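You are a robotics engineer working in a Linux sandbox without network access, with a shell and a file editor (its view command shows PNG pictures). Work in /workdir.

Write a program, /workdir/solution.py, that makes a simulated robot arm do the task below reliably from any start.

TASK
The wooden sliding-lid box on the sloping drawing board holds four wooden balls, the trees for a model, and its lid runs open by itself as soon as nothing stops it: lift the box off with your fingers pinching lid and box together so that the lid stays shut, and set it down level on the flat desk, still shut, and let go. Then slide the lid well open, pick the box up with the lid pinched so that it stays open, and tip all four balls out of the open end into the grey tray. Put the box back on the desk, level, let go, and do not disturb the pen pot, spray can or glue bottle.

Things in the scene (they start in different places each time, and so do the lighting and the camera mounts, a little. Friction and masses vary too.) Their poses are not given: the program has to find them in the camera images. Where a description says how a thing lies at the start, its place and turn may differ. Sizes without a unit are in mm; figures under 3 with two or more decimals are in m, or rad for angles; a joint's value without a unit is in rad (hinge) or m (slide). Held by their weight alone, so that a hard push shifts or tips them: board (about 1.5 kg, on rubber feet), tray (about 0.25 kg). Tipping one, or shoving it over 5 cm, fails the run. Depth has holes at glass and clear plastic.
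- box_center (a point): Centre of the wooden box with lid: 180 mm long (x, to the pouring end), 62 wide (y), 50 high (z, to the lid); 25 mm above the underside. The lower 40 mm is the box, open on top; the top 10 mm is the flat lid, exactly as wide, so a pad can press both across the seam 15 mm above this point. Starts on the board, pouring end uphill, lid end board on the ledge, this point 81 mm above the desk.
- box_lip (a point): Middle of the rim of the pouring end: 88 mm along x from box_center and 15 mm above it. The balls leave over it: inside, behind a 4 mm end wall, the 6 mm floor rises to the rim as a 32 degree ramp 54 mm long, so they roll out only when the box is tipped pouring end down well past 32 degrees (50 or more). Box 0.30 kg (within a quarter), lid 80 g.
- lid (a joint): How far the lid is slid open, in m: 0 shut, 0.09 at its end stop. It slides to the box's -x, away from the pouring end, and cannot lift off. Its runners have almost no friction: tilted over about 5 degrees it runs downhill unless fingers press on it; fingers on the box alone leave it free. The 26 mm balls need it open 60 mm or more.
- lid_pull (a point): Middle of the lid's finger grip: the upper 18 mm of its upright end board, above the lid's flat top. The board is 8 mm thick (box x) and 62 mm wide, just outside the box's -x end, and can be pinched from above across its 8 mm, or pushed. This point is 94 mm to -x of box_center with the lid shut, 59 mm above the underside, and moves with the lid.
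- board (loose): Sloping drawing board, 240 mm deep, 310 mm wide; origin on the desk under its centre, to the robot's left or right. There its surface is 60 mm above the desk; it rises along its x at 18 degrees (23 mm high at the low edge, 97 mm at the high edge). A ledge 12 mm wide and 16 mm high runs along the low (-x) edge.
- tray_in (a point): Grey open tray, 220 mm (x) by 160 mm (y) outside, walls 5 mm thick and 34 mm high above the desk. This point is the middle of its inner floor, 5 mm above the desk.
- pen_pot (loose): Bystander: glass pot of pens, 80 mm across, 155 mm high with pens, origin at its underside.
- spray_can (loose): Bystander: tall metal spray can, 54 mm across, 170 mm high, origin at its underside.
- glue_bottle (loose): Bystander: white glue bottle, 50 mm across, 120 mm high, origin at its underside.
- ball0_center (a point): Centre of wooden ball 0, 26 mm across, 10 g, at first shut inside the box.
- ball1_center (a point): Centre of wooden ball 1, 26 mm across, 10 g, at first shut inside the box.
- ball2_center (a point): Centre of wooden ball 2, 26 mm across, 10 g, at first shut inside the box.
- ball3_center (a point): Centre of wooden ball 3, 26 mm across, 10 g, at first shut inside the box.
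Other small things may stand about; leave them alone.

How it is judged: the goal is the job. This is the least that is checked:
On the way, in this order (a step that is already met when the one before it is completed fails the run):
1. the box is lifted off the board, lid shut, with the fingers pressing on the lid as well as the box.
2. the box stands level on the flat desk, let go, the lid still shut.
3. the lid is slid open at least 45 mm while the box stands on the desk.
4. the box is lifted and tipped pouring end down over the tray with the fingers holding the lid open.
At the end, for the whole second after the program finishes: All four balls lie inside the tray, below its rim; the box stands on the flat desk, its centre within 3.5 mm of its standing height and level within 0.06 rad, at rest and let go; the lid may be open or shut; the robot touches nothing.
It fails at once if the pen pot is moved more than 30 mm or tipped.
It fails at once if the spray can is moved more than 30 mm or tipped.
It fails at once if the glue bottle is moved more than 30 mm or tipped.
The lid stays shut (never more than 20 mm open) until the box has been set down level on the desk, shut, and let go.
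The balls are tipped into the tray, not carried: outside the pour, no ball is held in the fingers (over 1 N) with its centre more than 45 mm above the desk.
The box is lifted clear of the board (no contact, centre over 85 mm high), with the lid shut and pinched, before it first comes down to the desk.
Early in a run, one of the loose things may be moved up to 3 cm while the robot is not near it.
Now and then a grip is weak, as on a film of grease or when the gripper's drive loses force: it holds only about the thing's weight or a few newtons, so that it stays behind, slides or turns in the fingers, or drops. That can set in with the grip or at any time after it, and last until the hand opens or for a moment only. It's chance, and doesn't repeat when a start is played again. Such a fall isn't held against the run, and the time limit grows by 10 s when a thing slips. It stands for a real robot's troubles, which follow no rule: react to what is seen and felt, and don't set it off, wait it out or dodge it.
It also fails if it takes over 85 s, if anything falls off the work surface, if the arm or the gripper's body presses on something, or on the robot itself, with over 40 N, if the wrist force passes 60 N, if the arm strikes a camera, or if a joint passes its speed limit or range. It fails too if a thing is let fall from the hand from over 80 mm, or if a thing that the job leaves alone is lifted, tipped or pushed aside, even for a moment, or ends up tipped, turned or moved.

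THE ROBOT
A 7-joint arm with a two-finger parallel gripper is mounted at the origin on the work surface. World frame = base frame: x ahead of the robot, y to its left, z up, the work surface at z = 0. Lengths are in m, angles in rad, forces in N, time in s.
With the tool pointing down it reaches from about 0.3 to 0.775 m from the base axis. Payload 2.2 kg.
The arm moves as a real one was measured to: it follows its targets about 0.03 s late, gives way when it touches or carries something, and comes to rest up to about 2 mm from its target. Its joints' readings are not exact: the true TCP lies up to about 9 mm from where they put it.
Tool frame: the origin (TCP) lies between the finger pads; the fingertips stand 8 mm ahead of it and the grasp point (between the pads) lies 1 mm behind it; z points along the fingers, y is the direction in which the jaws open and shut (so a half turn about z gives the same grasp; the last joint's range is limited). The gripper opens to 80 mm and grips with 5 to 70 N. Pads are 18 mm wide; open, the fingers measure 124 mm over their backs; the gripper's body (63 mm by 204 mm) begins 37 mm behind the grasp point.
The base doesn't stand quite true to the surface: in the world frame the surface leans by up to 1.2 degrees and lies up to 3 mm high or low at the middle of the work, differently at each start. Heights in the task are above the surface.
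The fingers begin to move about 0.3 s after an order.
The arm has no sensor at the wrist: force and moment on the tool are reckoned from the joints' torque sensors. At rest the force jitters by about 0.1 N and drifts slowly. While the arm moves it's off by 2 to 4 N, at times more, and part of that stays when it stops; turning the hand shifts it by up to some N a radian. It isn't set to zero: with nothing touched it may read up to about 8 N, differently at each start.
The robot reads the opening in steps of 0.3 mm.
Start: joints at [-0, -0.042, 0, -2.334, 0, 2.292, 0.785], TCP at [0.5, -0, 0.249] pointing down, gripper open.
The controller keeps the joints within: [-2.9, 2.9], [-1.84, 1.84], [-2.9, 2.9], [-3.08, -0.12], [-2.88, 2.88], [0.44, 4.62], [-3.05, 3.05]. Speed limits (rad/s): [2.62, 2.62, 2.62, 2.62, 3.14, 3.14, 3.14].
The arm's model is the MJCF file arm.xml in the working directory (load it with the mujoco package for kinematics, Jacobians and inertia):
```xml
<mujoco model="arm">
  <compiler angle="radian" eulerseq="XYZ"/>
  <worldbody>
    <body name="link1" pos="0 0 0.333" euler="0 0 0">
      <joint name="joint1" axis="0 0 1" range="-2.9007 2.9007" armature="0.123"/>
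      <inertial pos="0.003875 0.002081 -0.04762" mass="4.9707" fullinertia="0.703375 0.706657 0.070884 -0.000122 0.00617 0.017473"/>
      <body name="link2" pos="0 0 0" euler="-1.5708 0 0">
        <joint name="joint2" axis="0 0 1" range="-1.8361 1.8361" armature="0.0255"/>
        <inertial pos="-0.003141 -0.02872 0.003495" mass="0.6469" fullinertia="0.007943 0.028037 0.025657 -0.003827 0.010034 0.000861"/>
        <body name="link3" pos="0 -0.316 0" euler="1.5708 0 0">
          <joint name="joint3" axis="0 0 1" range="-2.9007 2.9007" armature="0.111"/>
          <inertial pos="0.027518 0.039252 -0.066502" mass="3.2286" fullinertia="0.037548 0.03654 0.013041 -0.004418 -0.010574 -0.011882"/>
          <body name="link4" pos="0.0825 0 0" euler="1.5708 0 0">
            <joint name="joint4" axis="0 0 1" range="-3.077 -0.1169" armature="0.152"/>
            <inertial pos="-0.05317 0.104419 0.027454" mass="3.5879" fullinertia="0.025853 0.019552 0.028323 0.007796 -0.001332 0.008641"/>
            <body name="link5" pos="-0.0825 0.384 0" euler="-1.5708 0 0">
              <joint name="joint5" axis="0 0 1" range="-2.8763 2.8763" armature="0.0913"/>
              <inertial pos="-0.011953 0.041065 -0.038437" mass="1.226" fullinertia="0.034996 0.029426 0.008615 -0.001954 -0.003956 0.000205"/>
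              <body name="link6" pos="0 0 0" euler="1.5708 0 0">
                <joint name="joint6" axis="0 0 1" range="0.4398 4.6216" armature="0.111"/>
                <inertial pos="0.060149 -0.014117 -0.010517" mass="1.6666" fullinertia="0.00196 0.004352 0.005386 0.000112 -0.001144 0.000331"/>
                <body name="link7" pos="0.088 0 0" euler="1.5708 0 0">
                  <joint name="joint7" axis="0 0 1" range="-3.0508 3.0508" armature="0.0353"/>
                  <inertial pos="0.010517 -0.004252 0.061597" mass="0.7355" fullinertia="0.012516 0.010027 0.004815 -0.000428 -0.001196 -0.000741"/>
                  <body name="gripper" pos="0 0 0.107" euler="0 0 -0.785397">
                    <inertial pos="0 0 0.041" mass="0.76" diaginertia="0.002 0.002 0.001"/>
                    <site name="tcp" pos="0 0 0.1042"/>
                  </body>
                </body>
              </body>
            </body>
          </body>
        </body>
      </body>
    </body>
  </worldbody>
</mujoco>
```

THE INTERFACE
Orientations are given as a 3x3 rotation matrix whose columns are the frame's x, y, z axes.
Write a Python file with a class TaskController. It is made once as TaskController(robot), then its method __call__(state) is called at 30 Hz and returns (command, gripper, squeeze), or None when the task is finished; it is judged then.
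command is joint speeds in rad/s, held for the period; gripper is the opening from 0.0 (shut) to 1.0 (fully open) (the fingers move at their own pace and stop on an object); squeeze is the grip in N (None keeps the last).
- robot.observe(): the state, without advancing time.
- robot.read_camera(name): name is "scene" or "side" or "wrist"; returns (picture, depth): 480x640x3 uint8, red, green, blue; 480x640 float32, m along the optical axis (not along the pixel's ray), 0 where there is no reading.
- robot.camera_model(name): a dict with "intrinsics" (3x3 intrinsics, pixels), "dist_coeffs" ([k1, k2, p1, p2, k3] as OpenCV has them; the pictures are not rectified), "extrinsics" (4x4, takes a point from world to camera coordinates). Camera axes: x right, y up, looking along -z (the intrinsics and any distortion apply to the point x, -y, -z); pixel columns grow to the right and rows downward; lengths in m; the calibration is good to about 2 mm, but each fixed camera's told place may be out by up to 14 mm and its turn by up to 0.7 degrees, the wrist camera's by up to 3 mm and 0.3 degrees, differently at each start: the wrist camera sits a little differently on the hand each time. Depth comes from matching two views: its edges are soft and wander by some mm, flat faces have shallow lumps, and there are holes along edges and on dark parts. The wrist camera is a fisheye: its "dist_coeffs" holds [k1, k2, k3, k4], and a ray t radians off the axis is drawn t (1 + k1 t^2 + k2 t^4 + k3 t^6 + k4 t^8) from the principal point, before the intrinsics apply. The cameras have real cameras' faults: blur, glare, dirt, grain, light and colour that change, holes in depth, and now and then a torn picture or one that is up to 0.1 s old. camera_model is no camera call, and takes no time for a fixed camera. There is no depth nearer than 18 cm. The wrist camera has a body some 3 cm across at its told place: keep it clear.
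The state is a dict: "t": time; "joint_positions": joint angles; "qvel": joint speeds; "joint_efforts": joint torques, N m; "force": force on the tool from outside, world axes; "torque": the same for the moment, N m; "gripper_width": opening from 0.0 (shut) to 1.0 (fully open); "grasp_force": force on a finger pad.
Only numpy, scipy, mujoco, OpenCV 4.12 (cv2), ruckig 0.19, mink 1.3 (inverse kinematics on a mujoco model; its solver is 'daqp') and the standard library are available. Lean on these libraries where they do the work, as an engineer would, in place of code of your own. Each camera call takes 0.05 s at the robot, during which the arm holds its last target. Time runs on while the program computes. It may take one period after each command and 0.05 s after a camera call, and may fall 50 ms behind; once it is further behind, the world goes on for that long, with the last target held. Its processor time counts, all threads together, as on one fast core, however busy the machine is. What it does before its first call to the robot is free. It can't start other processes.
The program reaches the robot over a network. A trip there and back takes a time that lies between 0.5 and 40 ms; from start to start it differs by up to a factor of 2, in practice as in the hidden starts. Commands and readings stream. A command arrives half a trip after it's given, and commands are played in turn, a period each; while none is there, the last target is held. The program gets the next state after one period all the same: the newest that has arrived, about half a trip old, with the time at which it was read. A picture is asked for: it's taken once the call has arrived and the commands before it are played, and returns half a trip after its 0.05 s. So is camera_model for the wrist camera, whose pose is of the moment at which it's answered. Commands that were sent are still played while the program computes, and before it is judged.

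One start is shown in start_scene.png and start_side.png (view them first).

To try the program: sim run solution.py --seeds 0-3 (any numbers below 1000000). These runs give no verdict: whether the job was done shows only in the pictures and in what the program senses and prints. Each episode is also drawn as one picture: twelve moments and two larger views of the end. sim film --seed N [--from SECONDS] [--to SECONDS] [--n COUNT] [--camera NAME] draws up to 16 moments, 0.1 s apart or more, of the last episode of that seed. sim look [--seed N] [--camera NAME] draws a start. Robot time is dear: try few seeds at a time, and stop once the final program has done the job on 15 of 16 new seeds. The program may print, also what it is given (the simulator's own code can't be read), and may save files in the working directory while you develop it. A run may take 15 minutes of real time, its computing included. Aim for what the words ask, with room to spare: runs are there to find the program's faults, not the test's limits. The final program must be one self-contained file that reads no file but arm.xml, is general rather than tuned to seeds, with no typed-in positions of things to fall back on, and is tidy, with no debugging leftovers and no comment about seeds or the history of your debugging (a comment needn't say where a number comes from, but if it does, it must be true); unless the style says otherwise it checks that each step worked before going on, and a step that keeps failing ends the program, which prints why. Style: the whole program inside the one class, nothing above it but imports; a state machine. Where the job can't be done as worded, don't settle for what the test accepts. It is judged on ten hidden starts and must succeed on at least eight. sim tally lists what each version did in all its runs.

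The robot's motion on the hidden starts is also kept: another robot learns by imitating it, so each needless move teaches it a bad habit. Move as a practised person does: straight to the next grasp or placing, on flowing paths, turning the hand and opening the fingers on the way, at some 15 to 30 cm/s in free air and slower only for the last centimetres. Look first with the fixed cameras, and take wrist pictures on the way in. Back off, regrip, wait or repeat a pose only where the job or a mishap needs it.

```bash
cd /workdir; ls -la; sim --help; nproc; python -V
```

View /workdir/start_scene.png

View /workdir/start_side.png

```text
total 784
drwxr-xr-x  3 agent agent   4096 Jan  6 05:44 .
drwxr-xr-x 23 root  root    4096 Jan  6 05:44 ..
-rw-r--r--  1 agent agent   2539 Jan  1  1970 arm.xml
drwxr-xr-x  2 agent agent   4096 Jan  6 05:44 pics
-rw-r--r--  1 agent agent 396362 Jan  1  1970 start_scene.png
-rw-r--r--  1 agent agent 388590 Jan  1  1970 start_side.png
usage: sim [-h] {run,look,film,tally} ...

positional arguments:
  {run,look,film,tally}

options:
  -h, --help            show this help message and exit
4
Python 3.13.15
```

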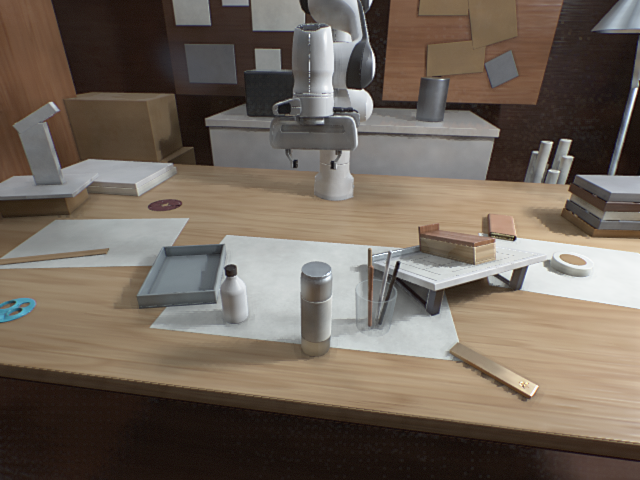

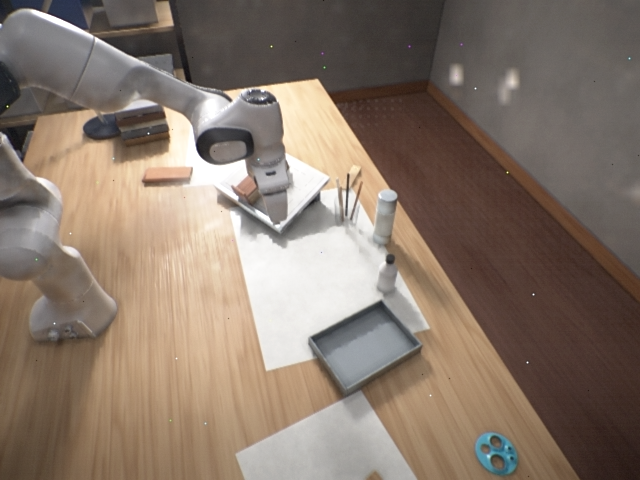

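```bash
cd /workdir; for c in run look film tally; do sim $c --help; done; ls pics; for s in 1 2 3 4 5 6; do sim look --seed $s; done; ls pics; pip list 2>/dev/null
```

```text
usage: sim run [-h] [--seeds SEEDS] [--film] program

positional arguments:
  program

options:
  -h, --help     show this help message and exit
  --seeds SEEDS
  --film
usage: sim look [-h] [--seed SEED] [--camera CAMERA]

options:
  -h, --help       show this help message and exit
  --seed SEED
  --camera CAMERA
usage: sim film [-h] [--seed SEED] [--from START] [--to STOP] [--n N]
                [--camera CAMERA]

options:
  -h, --help       show this help message and exit
  --seed SEED
  --from START
  --to STOP
  --n N
  --camera CAMERA
usage: sim tally [-h] [program]

positional arguments:
  program

options:
  -h, --help  show this help message and exit
picture: /workdir/pics/look_1.png
picture: /workdir/pics/look_2.png
picture: /workdir/pics/look_3.png
picture: /workdir/pics/look_4.png
picture: /workdir/pics/look_5.png
picture: /workdir/pics/look_6.png
look_1.png
look_2.png
look_3.png
look_4.png
look_5.png
look_6.png
```

```bash
cd /workdir; python -c "
import cv2,numpy as np
im=[cv2.imread(f'pics/look_{s}.png') for s in range(1,7)]
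print(im[0].shape)
cv2.imwrite('m.png',np.vstack([np.hstack(im[i:i+2]) for i in (0,2,4)]))"; python -c "import matplotlib"
```

View /workdir/m.png

```text
(480, 640, 3)
Traceback (most recent call last):
  File "<string>", line 1, in <module>
    import matplotlib
ModuleNotFoundError: No module named 'matplotlib'
```

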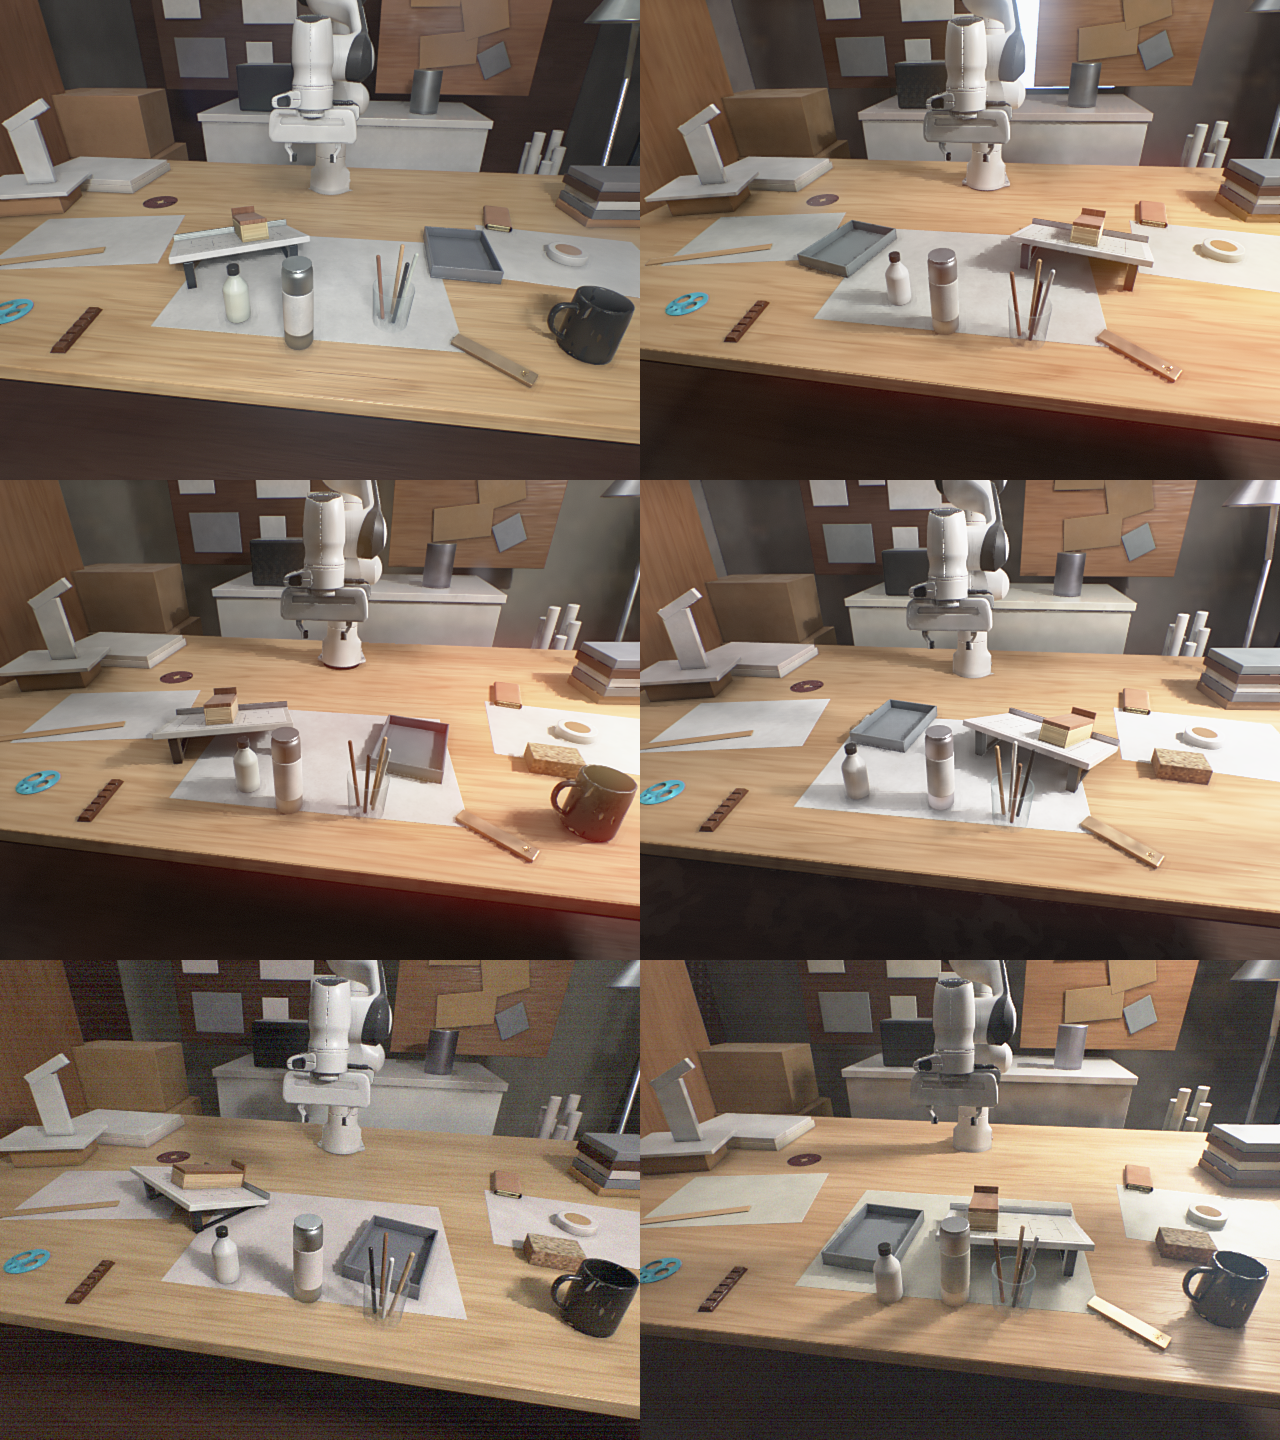

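```bash
cd /workdir; mkdir -p d; cat > cap.py <<'E'
import numpy as np, pickle, os, time
class TaskController:
    def __init__(s, robot): s.r=robot
    def __call__(s, st):
        out={'st':st}
        for n in ['scene','side','wrist']:
            out[n]=[s.r.read_camera(n) for _ in range(2)]
            out[n+'_m']=s.r.camera_model(n)
        k='%.4f'%out['scene_m']['extrinsics'][0,3]
        pickle.dump(out,open(f'/workdir/d/start_{k}.pkl','wb'))
        print(k, st)
        for n in ['scene','side','wrist']: print(n,out[n+'_m'])
        return None
E
time sim run cap.py --seeds 0-1; ls d pics
```

```text
seed 0: ran (1.7 s)
  peaks (forces smoothed over 0.04 s; joint_speed as a share of its limit): {'wrist_N': 0.04, 'joint_speed': 0.0}
  printed:
    0.0703 {'t': 0.0, 'joint_positions': array([-1.09550759e-04, -4.25546859e-02,  1.19320166e-04, -2.33585636e+00,
           -2.50744974e-06,  2.29224877e+00,  7.85418284e-01]), 'qvel': array([-0.00144126, -0.00024541, -0.00086216,  0.00056997,  0.00062469,
            0.00218122,  0.00024126]), 'joint_efforts': array([ -1.71375994, -28.95074839,  -1.74627773,  22.39725165,
             0.15292862,   2.24495254,  -0.15259295]), 'force': array([ 2.73228788,  2.98894633, -4.86215762]), 'torque': array([ 0.27553696, -0.39345742, -0.08914176]), 'grasp_force': 0.0, 'gripper_width': 1.0008819875776398}
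    scene {'intrinsics': array([[367.68,   0.  , 319.5 ],
           [  0.  , 367.68, 239.5 ],
           [  0.  ,   0.  ,   1.  ]]), 'dist_coeffs': array([0., 0., 0., 0., 0.]), 'extrinsics': array([[-0.14959249,  0.98846457,  0.02366189,  0.07026576],
           [-0.48570802, -0.09430879,  0.86901874,  0.20307502],
           [ 0.86122576,  0.11850591,  0.49421306, -1.43576447],
           [ 0.        ,  0.        ,  0.        ,  1.        ]])}
    side {'intrinsics': array([[434.11,   0.  , 315.58],
           [  0.  , 433.57, 241.48],
           [  0.  ,   0.  ,   1.  ]]), 'dist_coeffs': array([-0.05518,  0.06231, -0.00017,  0.00153, -0.02112]), 'extrinsics': array([[ 0.9662228 , -0.25767626, -0.00405525, -0.58336522],
           [ 0.18022165,  0.66437163,  0.72534853, -0.18192992],
           [-0.1842109 , -0.70157913,  0.68836986, -1.1177133 ],
           [ 0.        ,  0.        ,  0.        ,  1.        ]])}
    wrist {'intrinsics': array([[265.145,   0.   , 315.96 ],
           [  0.   , 265.475, 238.75 ],
           [  0.   ,   0.   ,   1.   ]]), 'dist_coeffs': array([-1.84e-02, -1.22e-03, -1.33e-03,  4.00e-05]), 'extrinsics': array([[ 2.88260525e-04, -9.99999770e-01,  6.13960139e-04,
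            -9.24241161e-03],
           [ 9.31454873e-01,  4.51080693e-05, -3.63856865e-01,
            -4.16407382e-01],
           [ 3.63856754e-01,  6.76761734e-04,  9.31454671e-01,
            -5.21097869e-01],
           [ 0.00000000e+00,  0.00000000e+00,  0.00000000e+00,
             1.00000000e+00]])}
seed 1: ran (1.69 s)
  peaks (forces smoothed over 0.04 s; joint_speed as a share of its limit): {'wrist_N': 0.04, 'joint_speed': 0.0}
  printed:
    0.0426 {'t': 0.0, 'joint_positions': array([-9.81813648e-05, -4.25464673e-02,  1.02281701e-04, -2.33587072e+00,
           -5.79557750e-07,  2.29227935e+00,  7.85395185e-01]), 'qvel': array([-0.00122292, -0.00037656,  0.00131982,  0.00064757,  0.00065506,
            0.00129437,  0.00045585]), 'joint_efforts': array([  2.60110675, -27.23326251,   2.57037019,  22.4053609 ,
             0.41029957,   2.77246791,  -0.43270871]), 'force': array([-0.17997156, -4.46258915, -1.29729721]), 'torque': array([-0.07402242,  0.09539669, -0.35840168]), 'grasp_force': 0.0, 'gripper_width': 1.0008819875776398}
    scene {'intrinsics': array([[367.68,   0.  , 319.5 ],
           [  0.  , 367.68, 239.5 ],
           [  0.  ,   0.  ,   1.  ]]), 'dist_coeffs': array([0., 0., 0., 0., 0.]), 'extrinsics': array([[-0.11392837,  0.99341129,  0.01242349,  0.04257853],
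           [-0.45080288, -0.06283523,  0.89040918,  0.2020046 ],
           [ 0.88532316,  0.09584232,  0.45499138, -1.42735668],
           [ 0.        ,  0.        ,  0.        ,  1.        ]])}
    side {'intrinsics': array([[434.11,   0.  , 315.58],
           [  0.  , 433.57, 241.48],
           [  0.  ,   0.  ,   1.  ]]), 'dist_coeffs': array([-0.05518,  0.06231, -0.00017,  0.00153, -0.02112]), 'extrinsics': array([[ 0.95792779, -0.28442891, -0.03839992, -0.57718065],
           [ 0.22825863,  0.67388327,  0.70269434, -0.21071791],
           [-0.17398952, -0.68189554,  0.71045486, -1.12462961],
           [ 0.        ,  0.        ,  0.        ,  1.        ]])}
    wrist {'intrinsics': array([[265.145,   0.   , 315.96 ],
           [  0.   , 265.475, 238.75 ],
           [  0.   ,   0.   ,   1.   ]]), 'dist_coeffs': array([-1.84e-02, -1.22e-03, -1.33e-03,  4.00e-05]), 'extrinsics': array([[ 2.87914984e-04, -9.99999769e-01,  6.14964190e-04,
            -9.24561060e-03],
           [ 9.31454732e-01,  4.44206201e-05, -3.63857225e-01,
            -4.16406417e-01],
           [ 3.63857114e-01,  6.77571252e-04,  9.31454530e-01,
            -5.21096296e-01],
           [ 0.00000000e+00,  0.00000000e+00,  0.00000000e+00,
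             1.00000000e+00]])}
2 run
d:
start_0.0426.pkl
start_0.0703.pkl

pics:
look_1.png
look_2.png
look_3.png
look_4.png
look_5.png
look_6.png

real	0m8.185s
user	0m0.038s
sys	0m0.004s
```

```bash
cd /workdir; sed -i '/print/d' cap.py; sed -i "s/        return None/        print(k); return None/" cap.py; sim run cap.py --seeds 2-11 | grep -A1 printed | grep '[0-9]'; cat > viz.py <<'E'
import numpy as np,cv2,pickle,glob
def cloud(depth,m,fish):
    u,v=np.meshgrid(np.arange(640.),np.arange(480.))
    p=np.stack([u,v],-1).reshape(-1,1,2)
    K=m['intrinsics'];D=m['dist_coeffs']
    if fish:
        x=(u-K[0,2])/K[0,0];y=(v-K[1,2])/K[1,1];r=np.hypot(x,y);t=r.copy()
        for i in range(10): t=r/(1+D[0]*t**2+D[1]*t**4+D[2]*t**6+D[3]*t**8)
        s=np.tan(np.minimum(t,1.5))/np.maximum(r,1e-9); xy=np.stack([x*s,y*s],-1)
    else: xy=cv2.undistortPoints(p,K,D).reshape(480,640,2)
    P=np.stack([xy[...,0]*depth,-xy[...,1]*depth,-depth],-1)
    T=np.linalg.inv(m['extrinsics'])
    return P@T[:3,:3].T+T[:3,3]
def top(P,col,ok,res=0.002,zmax=0.2):
    P=P[ok];col=col[ok]
    i=((0.95-P[:,0])/res).astype(int);j=((0.6-P[:,1])/res).astype(int)
    H,W=int(0.85/res),int(1.2/res)
    k=(i>=0)&(i<H)&(j>=0)&(j<W)&(P[:,2]<zmax)
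    o=np.argsort(P[k,2]);i=i[k][o];j=j[k][o]
    im=np.zeros((H,W,3),np.uint8);im[i,j]=col[k][o][:,::-1]
    h=np.zeros((H,W,3),np.uint8);h[i,j]=cv2.applyColorMap(np.clip((P[k,2][o]+0.02)/0.18*255,0,255).astype(np.uint8)[:,None],cv2.COLORMAP_TURBO)[:,0]
    return im,h
if __name__=='__main__':
    o=pickle.load(open('d/start_0.0703.pkl','rb'))
    rows=[]
    for n in ['scene','side','wrist']:
        c,d=o[n][0];P=cloud(d,o[n+'_m'],n=='wrist')
        print(n,np.linalg.inv(o[n+'_m']['extrinsics'])[:3,3])
        hh=cv2.applyColorMap(np.clip((P[...,2]+0.02)/0.18*255,0,255).astype(np.uint8),cv2.COLORMAP_TURBO);hh[d==0]=0
        a,b=top(P,c,d>0)
        rows.append(np.hstack([c[...,::-1],hh,cv2.copyMakeBorder(b,0,55,0,0,0)]))
    cv2.imwrite('m.png',np.vstack(rows))
E
python viz.py
```

View /workdir/m.png

```text
    0.0924
    0.0856
    0.0510
    0.0906
    0.0559
    0.0712
    0.0863
    0.0653
    0.0585
    0.0906
scene [1.34566374 0.11984312 0.53143493]
side [ 0.39055351 -0.81361462  0.89899706]
wrist [ 0.57747233 -0.00887097  0.33387203]
```

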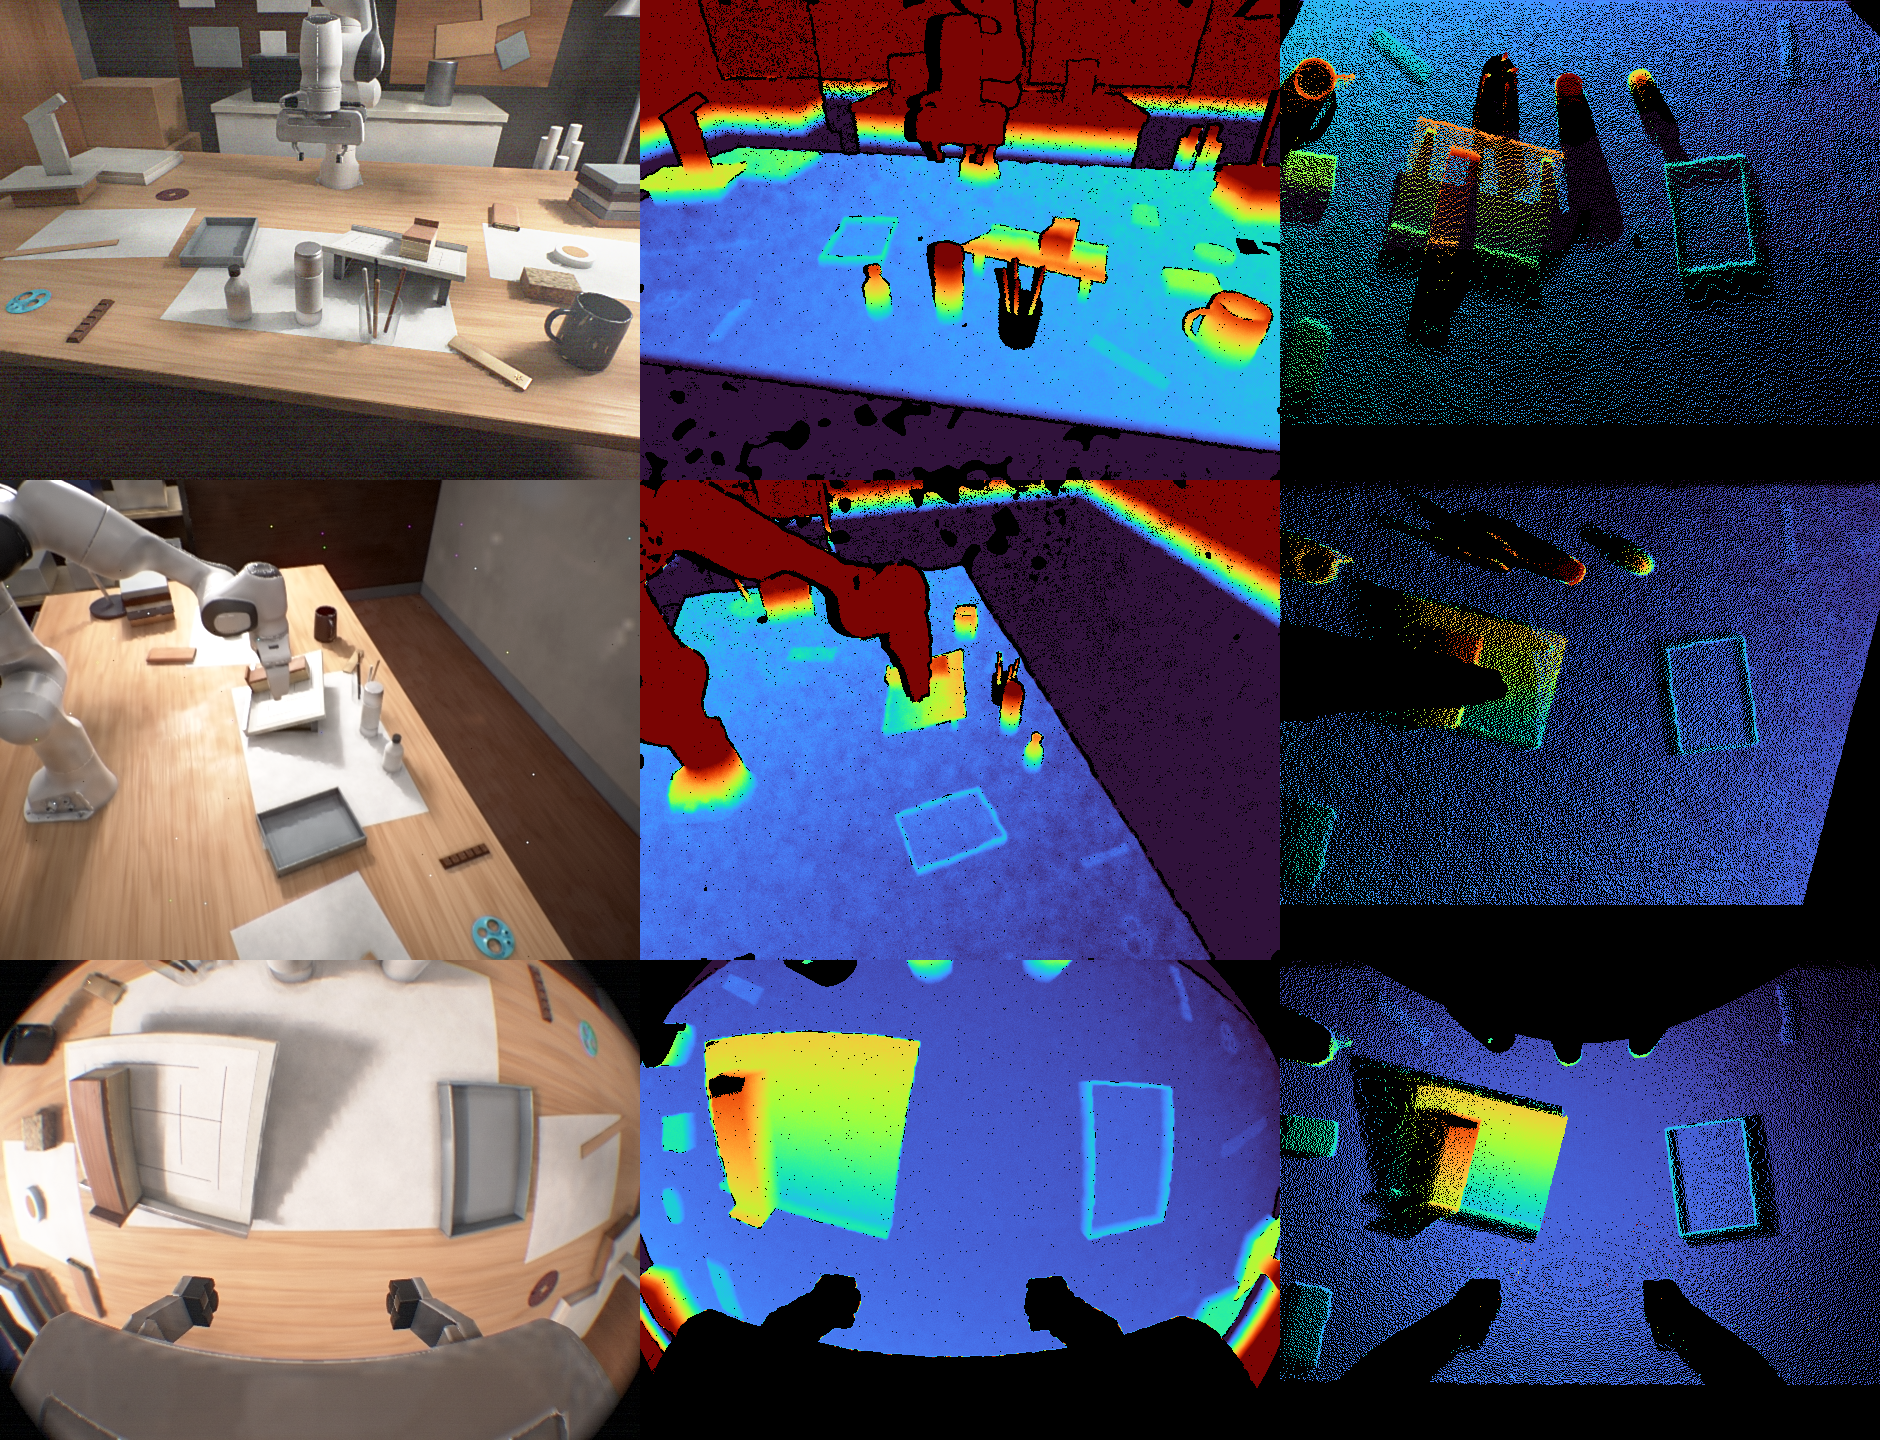

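```bash
cd /workdir; cat > v2.py <<'E'
from viz import *
t=[]
for f in sorted(glob.glob('d/start*')):
    o=pickle.load(open(f,'rb'))
    Ps=[];cs=[]
    for n in ['scene','side','wrist']:
        c,d=o[n][0];P=cloud(d,o[n+'_m'],n=='wrist'); Ps.append(P[d>0]);cs.append(c[d>0])
    P=np.vstack(Ps);c=np.vstack(cs)
    a,b=top(P,c,np.ones(len(P),bool),res=0.0025,zmax=0.2)
    for x in np.arange(0.2,0.95,0.1): cv2.line(b,(0,int((0.95-x)/.0025)),(480,int((0.95-x)/.0025)),(90,90,90));cv2.putText(b,'%.1f'%x,(0,int((0.95-x)/.0025)),0,0.4,(255,255,255))
    for y in np.arange(-0.5,0.6,0.1): cv2.line(b,(int((0.6-y)/.0025),0),(int((0.6-y)/.0025),340),(90,90,90))
    cv2.putText(b,f,(100,330),0,0.5,(255,255,255))
    t.append(b)
while len(t)%3: t.append(t[0]*0)
cv2.imwrite('m.png',np.vstack([np.hstack(t[i:i+3]) for i in range(0,len(t),3)]))
t=[pickle.load(open(f,'rb'))['wrist'][0][0][...,::-1] for f in sorted(glob.glob('d/start*'))][:9]
cv2.imwrite('m2.png',np.vstack([np.hstack(t[i:i+3]) for i in range(0,len(t),3)]))
E
python v2.py
```

View /workdir/m.png

View /workdir/m2.png

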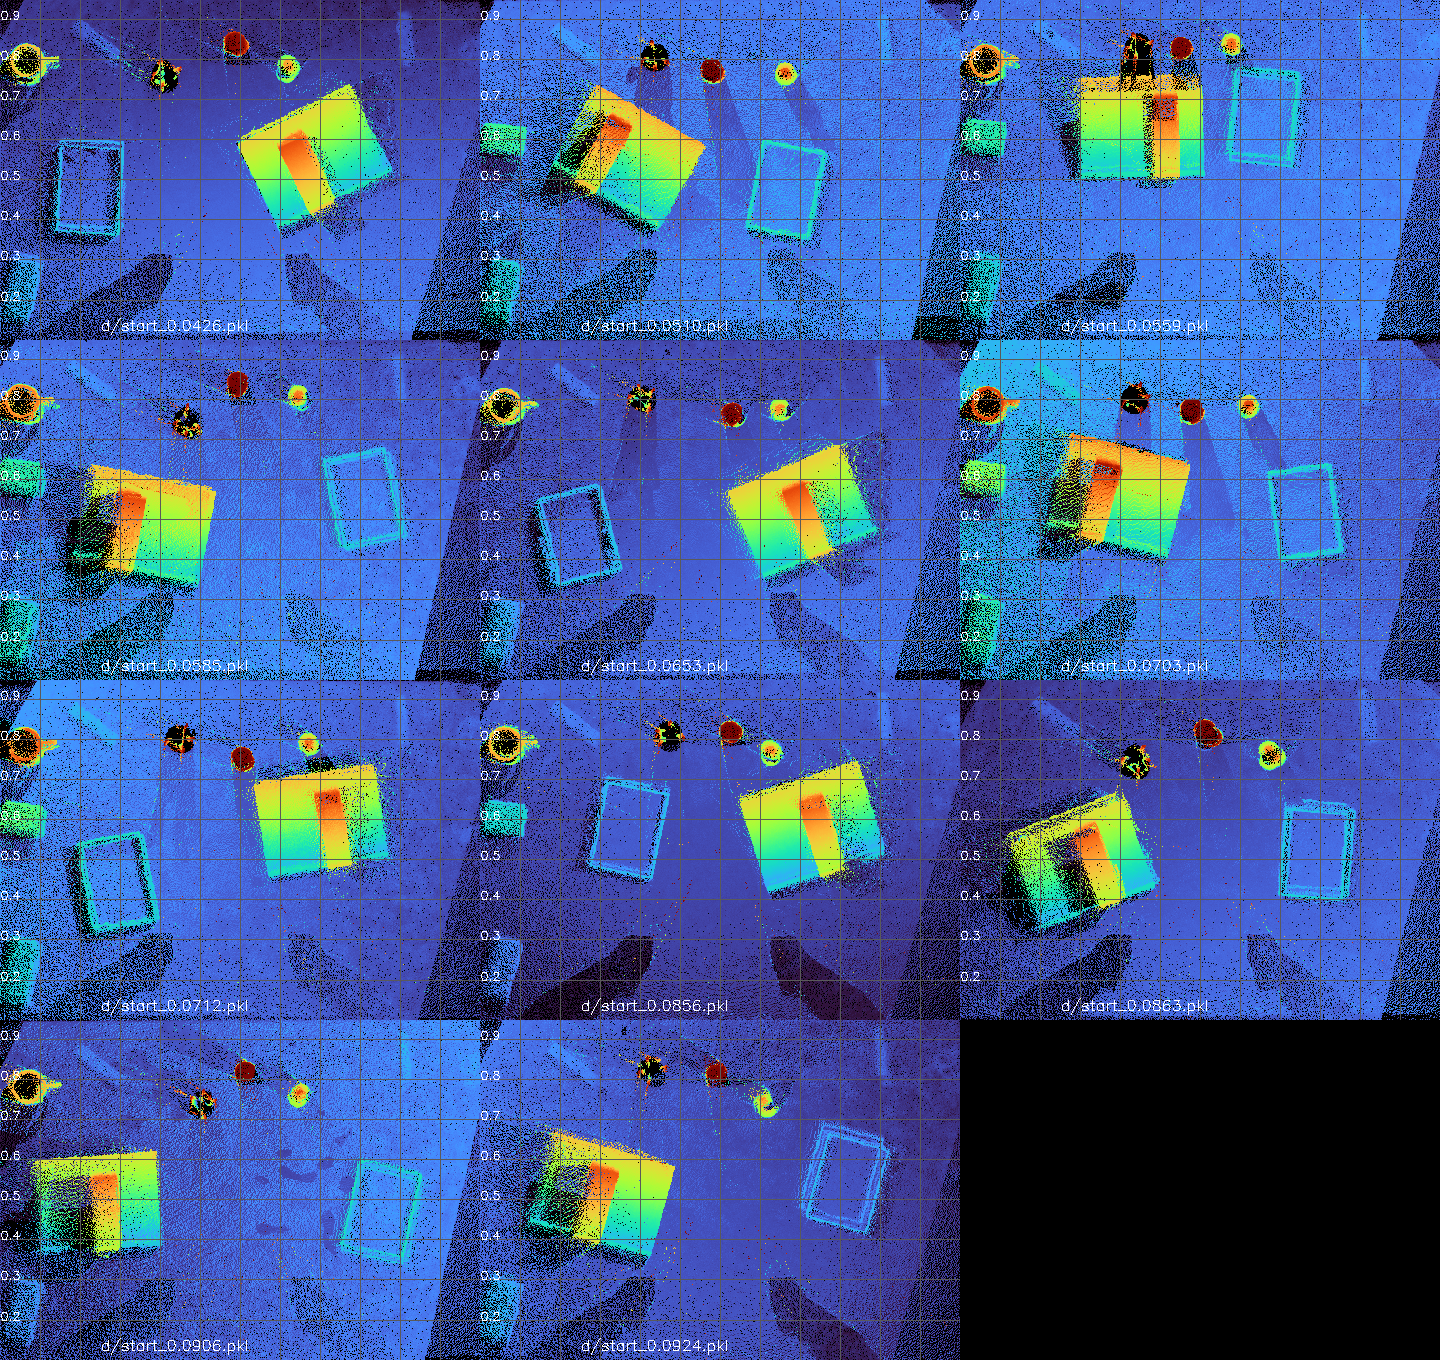

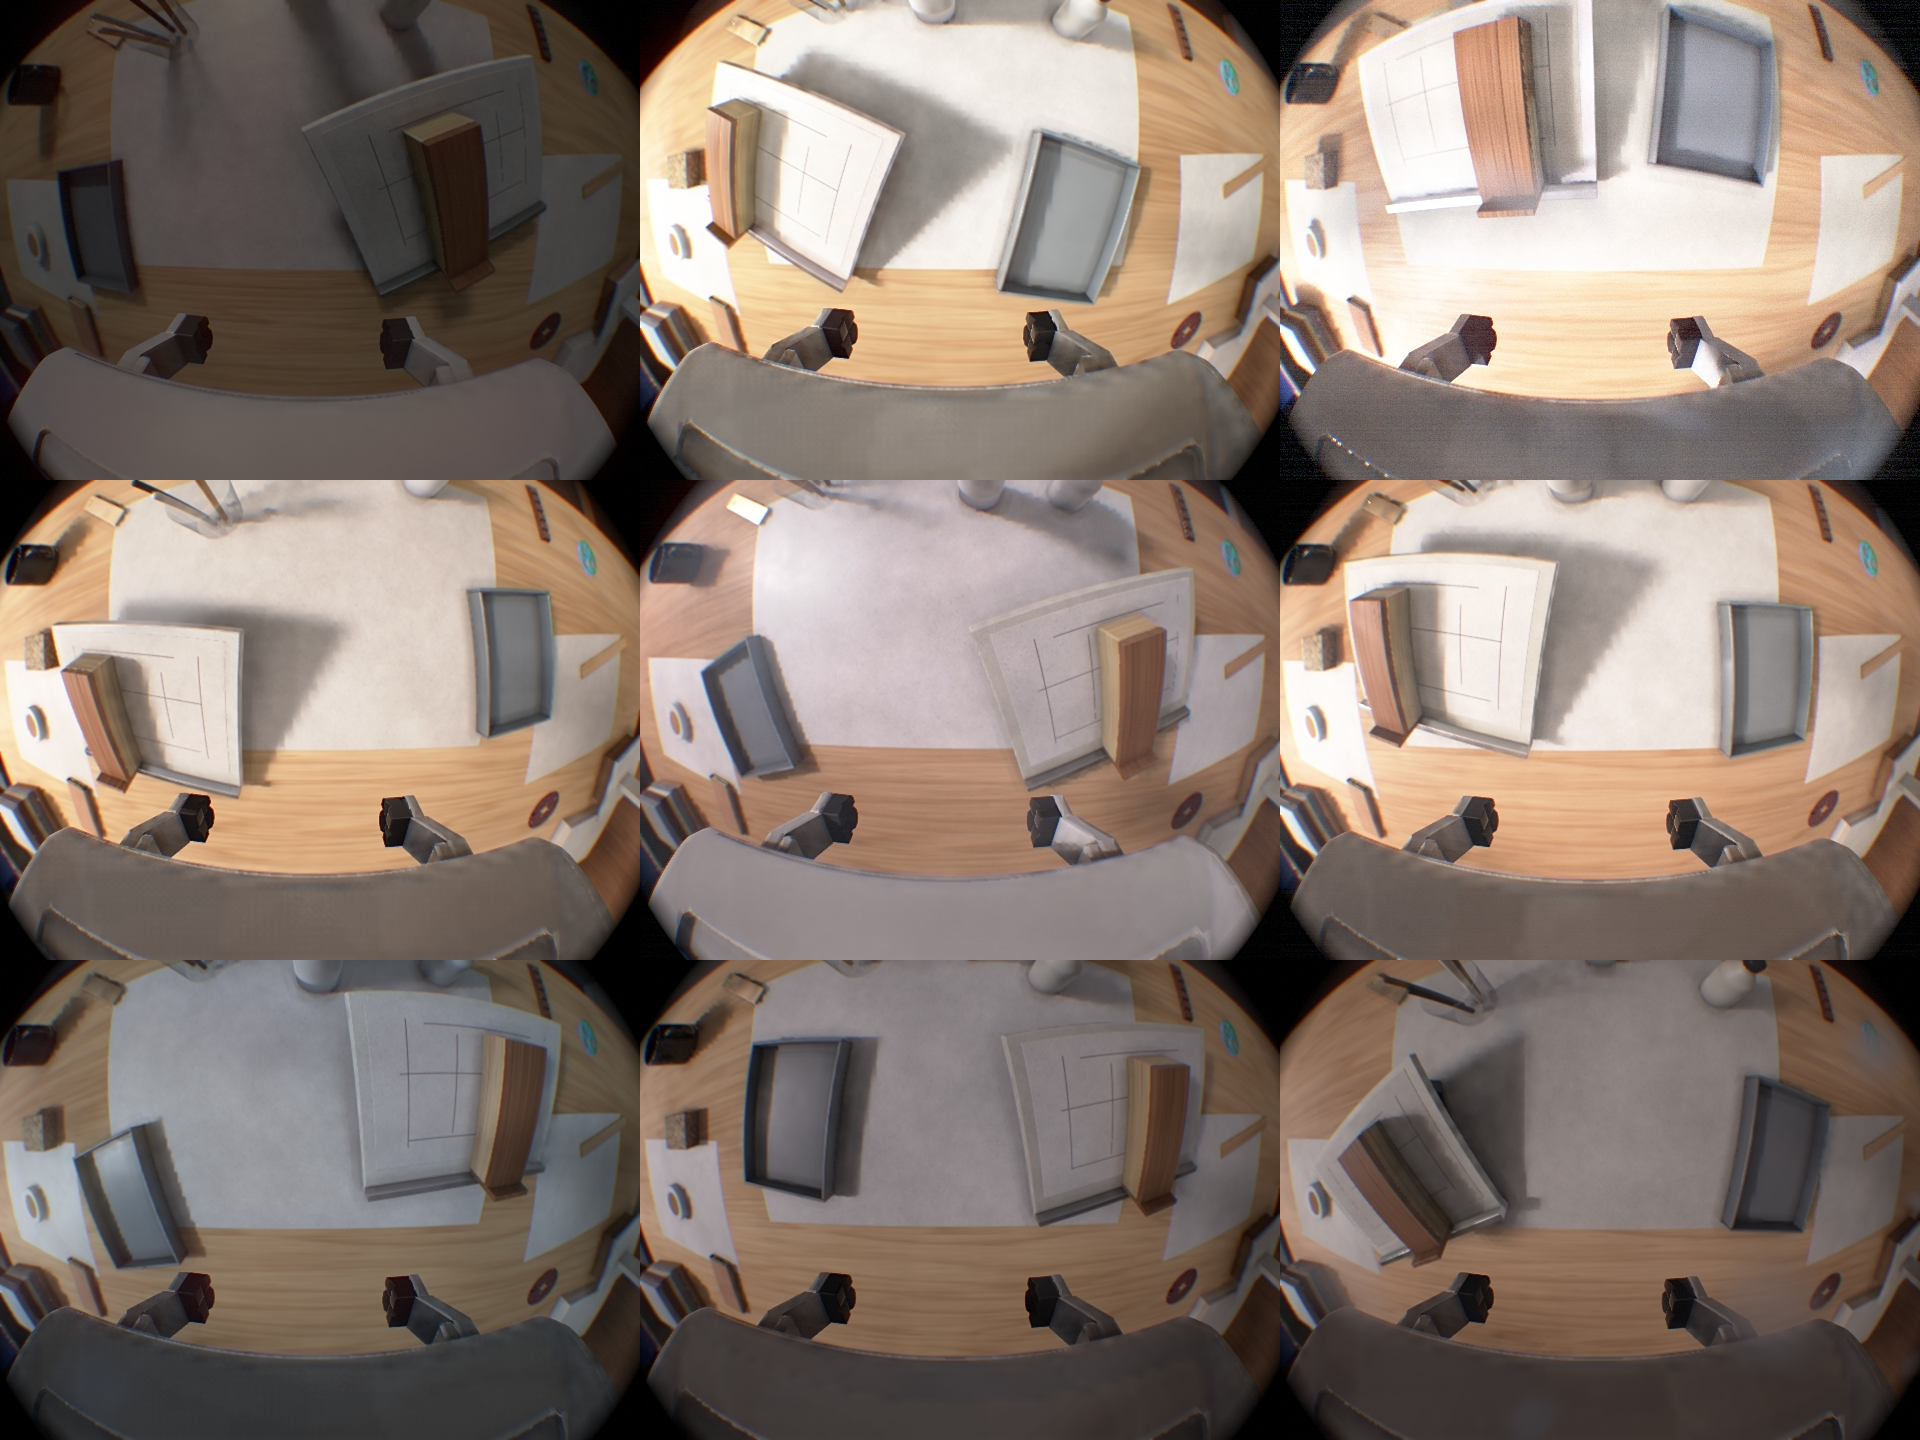

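```bash
cd /workdir; cat > v3.py <<'E'
from viz import *
import mujoco
np.set_printoptions(precision=4,suppress=True)
def plane(P):
    k=np.abs(P[:,2])<0.03
    for tol in (.015,.008,.004,.004):
        c=np.linalg.lstsq(np.c_[P[k,0]-.5,P[k,1],np.ones(k.sum())],P[k,2],rcond=None)[0]
        r=P[:,2]-np.c_[P[:,0]-.5,P[:,1],np.ones(len(P))]@c;k=np.abs(r)<tol
    return c,r[k].std()
rows=[]
for f in sorted(glob.glob('d/start*')):
    o=pickle.load(open(f,'rb'));s=f;row=[]
    for n in ['wrist','scene','side']:
        c,d=o[n][0];P=cloud(d,o[n+'_m'],n=='wrist');k=(d>0)&(P[...,0]>.2)&(P[...,0]<.85)&(abs(P[...,1])<.45)
        cc,sd=plane(P[k]);s+=f' {n} {np.degrees(cc[:2]).round(2)} {cc[2]*1e3:.1f} sd{sd*1e3:.1f}'
        r=P[...,2]-(cc[0]*(P[...,0]-.5)+cc[1]*P[...,1]+cc[2])
        h=cv2.applyColorMap(np.clip(r/0.016*255+128,0,255).astype(np.uint8),cv2.COLORMAP_TURBO);h[d==0]=0;row.append(h)
    rows.append(np.hstack(row));print(s)
cv2.imwrite('m.png',np.vstack(rows[:3]))
m=mujoco.MjModel.from_xml_path('arm.xml');D=mujoco.MjData(m);D.qpos[:]=o['st']['joint_positions'];mujoco.mj_kinematics(m,D)
T=np.eye(4);T[:3,:3]=D.site_xmat[0].reshape(3,3);T[:3,3]=D.site_xpos[0];print(T);print(np.linalg.inv(T)@np.linalg.inv(o['wrist_m']['extrinsics']));print(D.xpos)
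E
python v3.py
```

View /workdir/m.png

```text
d/start_0.0426.pkl wrist [-1.85 -0.24] -2.1 sd1.0 scene [-0.86  0.33] -7.1 sd1.6 side [-1.22 -0.13] -6.2 sd1.9
d/start_0.0510.pkl wrist [-1.6  -0.45] -3.4 sd1.1 scene [-1.04 -0.17] 14.8 sd1.6 side [-0.99  0.17] 4.1 sd2.0
d/start_0.0559.pkl wrist [-1.57 -0.02] 0.7 sd1.4 scene [-0.49  0.26] 5.6 sd1.6 side [-0.19  0.15] 10.9 sd1.9
d/start_0.0585.pkl wrist [-1.59  0.23] -3.4 sd1.1 scene [-0.46  0.7 ] 0.7 sd1.6 side [-1.04  0.91] 11.4 sd2.0
d/start_0.0653.pkl wrist [-1.42 -0.7 ] -3.0 sd1.0 scene [-0.58  0.11] -1.4 sd1.6 side [-0.99  0.16] -5.9 sd2.0
d/start_0.0703.pkl wrist [-0.89  0.53] -1.2 sd1.1 scene [-0.5  1.1] 17.2 sd1.6 side [-0.55  0.94] 3.5 sd1.9
d/start_0.0712.pkl wrist [-0.48  0.65] -3.2 sd1.0 scene [0.14 1.17] 4.8 sd1.5 side [0.52 1.02] 3.4 sd1.9
d/start_0.0856.pkl wrist [0.27 0.21] -7.2 sd1.1 scene [1.32 0.11] -9.5 sd1.7 side [ 1.3  -0.26] -13.1 sd1.9
d/start_0.0863.pkl wrist [-1.27 -0.62] -4.3 sd1.1 scene [-0.  -0.6] -6.1 sd1.6 side [-0.65 -0.4 ] -4.6 sd2.0
d/start_0.0906.pkl wrist [-0.44 -0.96] -9.4 sd1.0 scene [ 0.19 -0.59] -3.7 sd1.6 side [ 0.45 -0.3 ] 7.6 sd2.0
d/start_0.0924.pkl wrist [-0.6   0.29] -6.3 sd1.0 scene [0.18 1.41] -9.4 sd1.7 side [0.74 1.03] -5.2 sd2.0
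[[ 1.      0.     -0.001   0.4994]
 [ 0.     -1.     -0.      0.    ]
 [-0.001   0.     -1.      0.2489]
 [ 0.      0.      0.      1.    ]]
[[ 0.0003  0.9318  0.3629  0.078 ]
 [ 1.     -0.     -0.0007  0.0089]
 [-0.0006  0.3629 -0.9318 -0.0851]
 [ 0.      0.      0.      1.    ]]
[[ 0.      0.      0.    ]
 [ 0.      0.      0.333 ]
 [ 0.      0.      0.333 ]
 [-0.0134  0.      0.6487]
 [ 0.069   0.      0.6522]
 [ 0.4116  0.      0.4602]
 [ 0.4116  0.      0.4602]
 [ 0.4996  0.      0.4601]
 [ 0.4995  0.      0.3531]]
```

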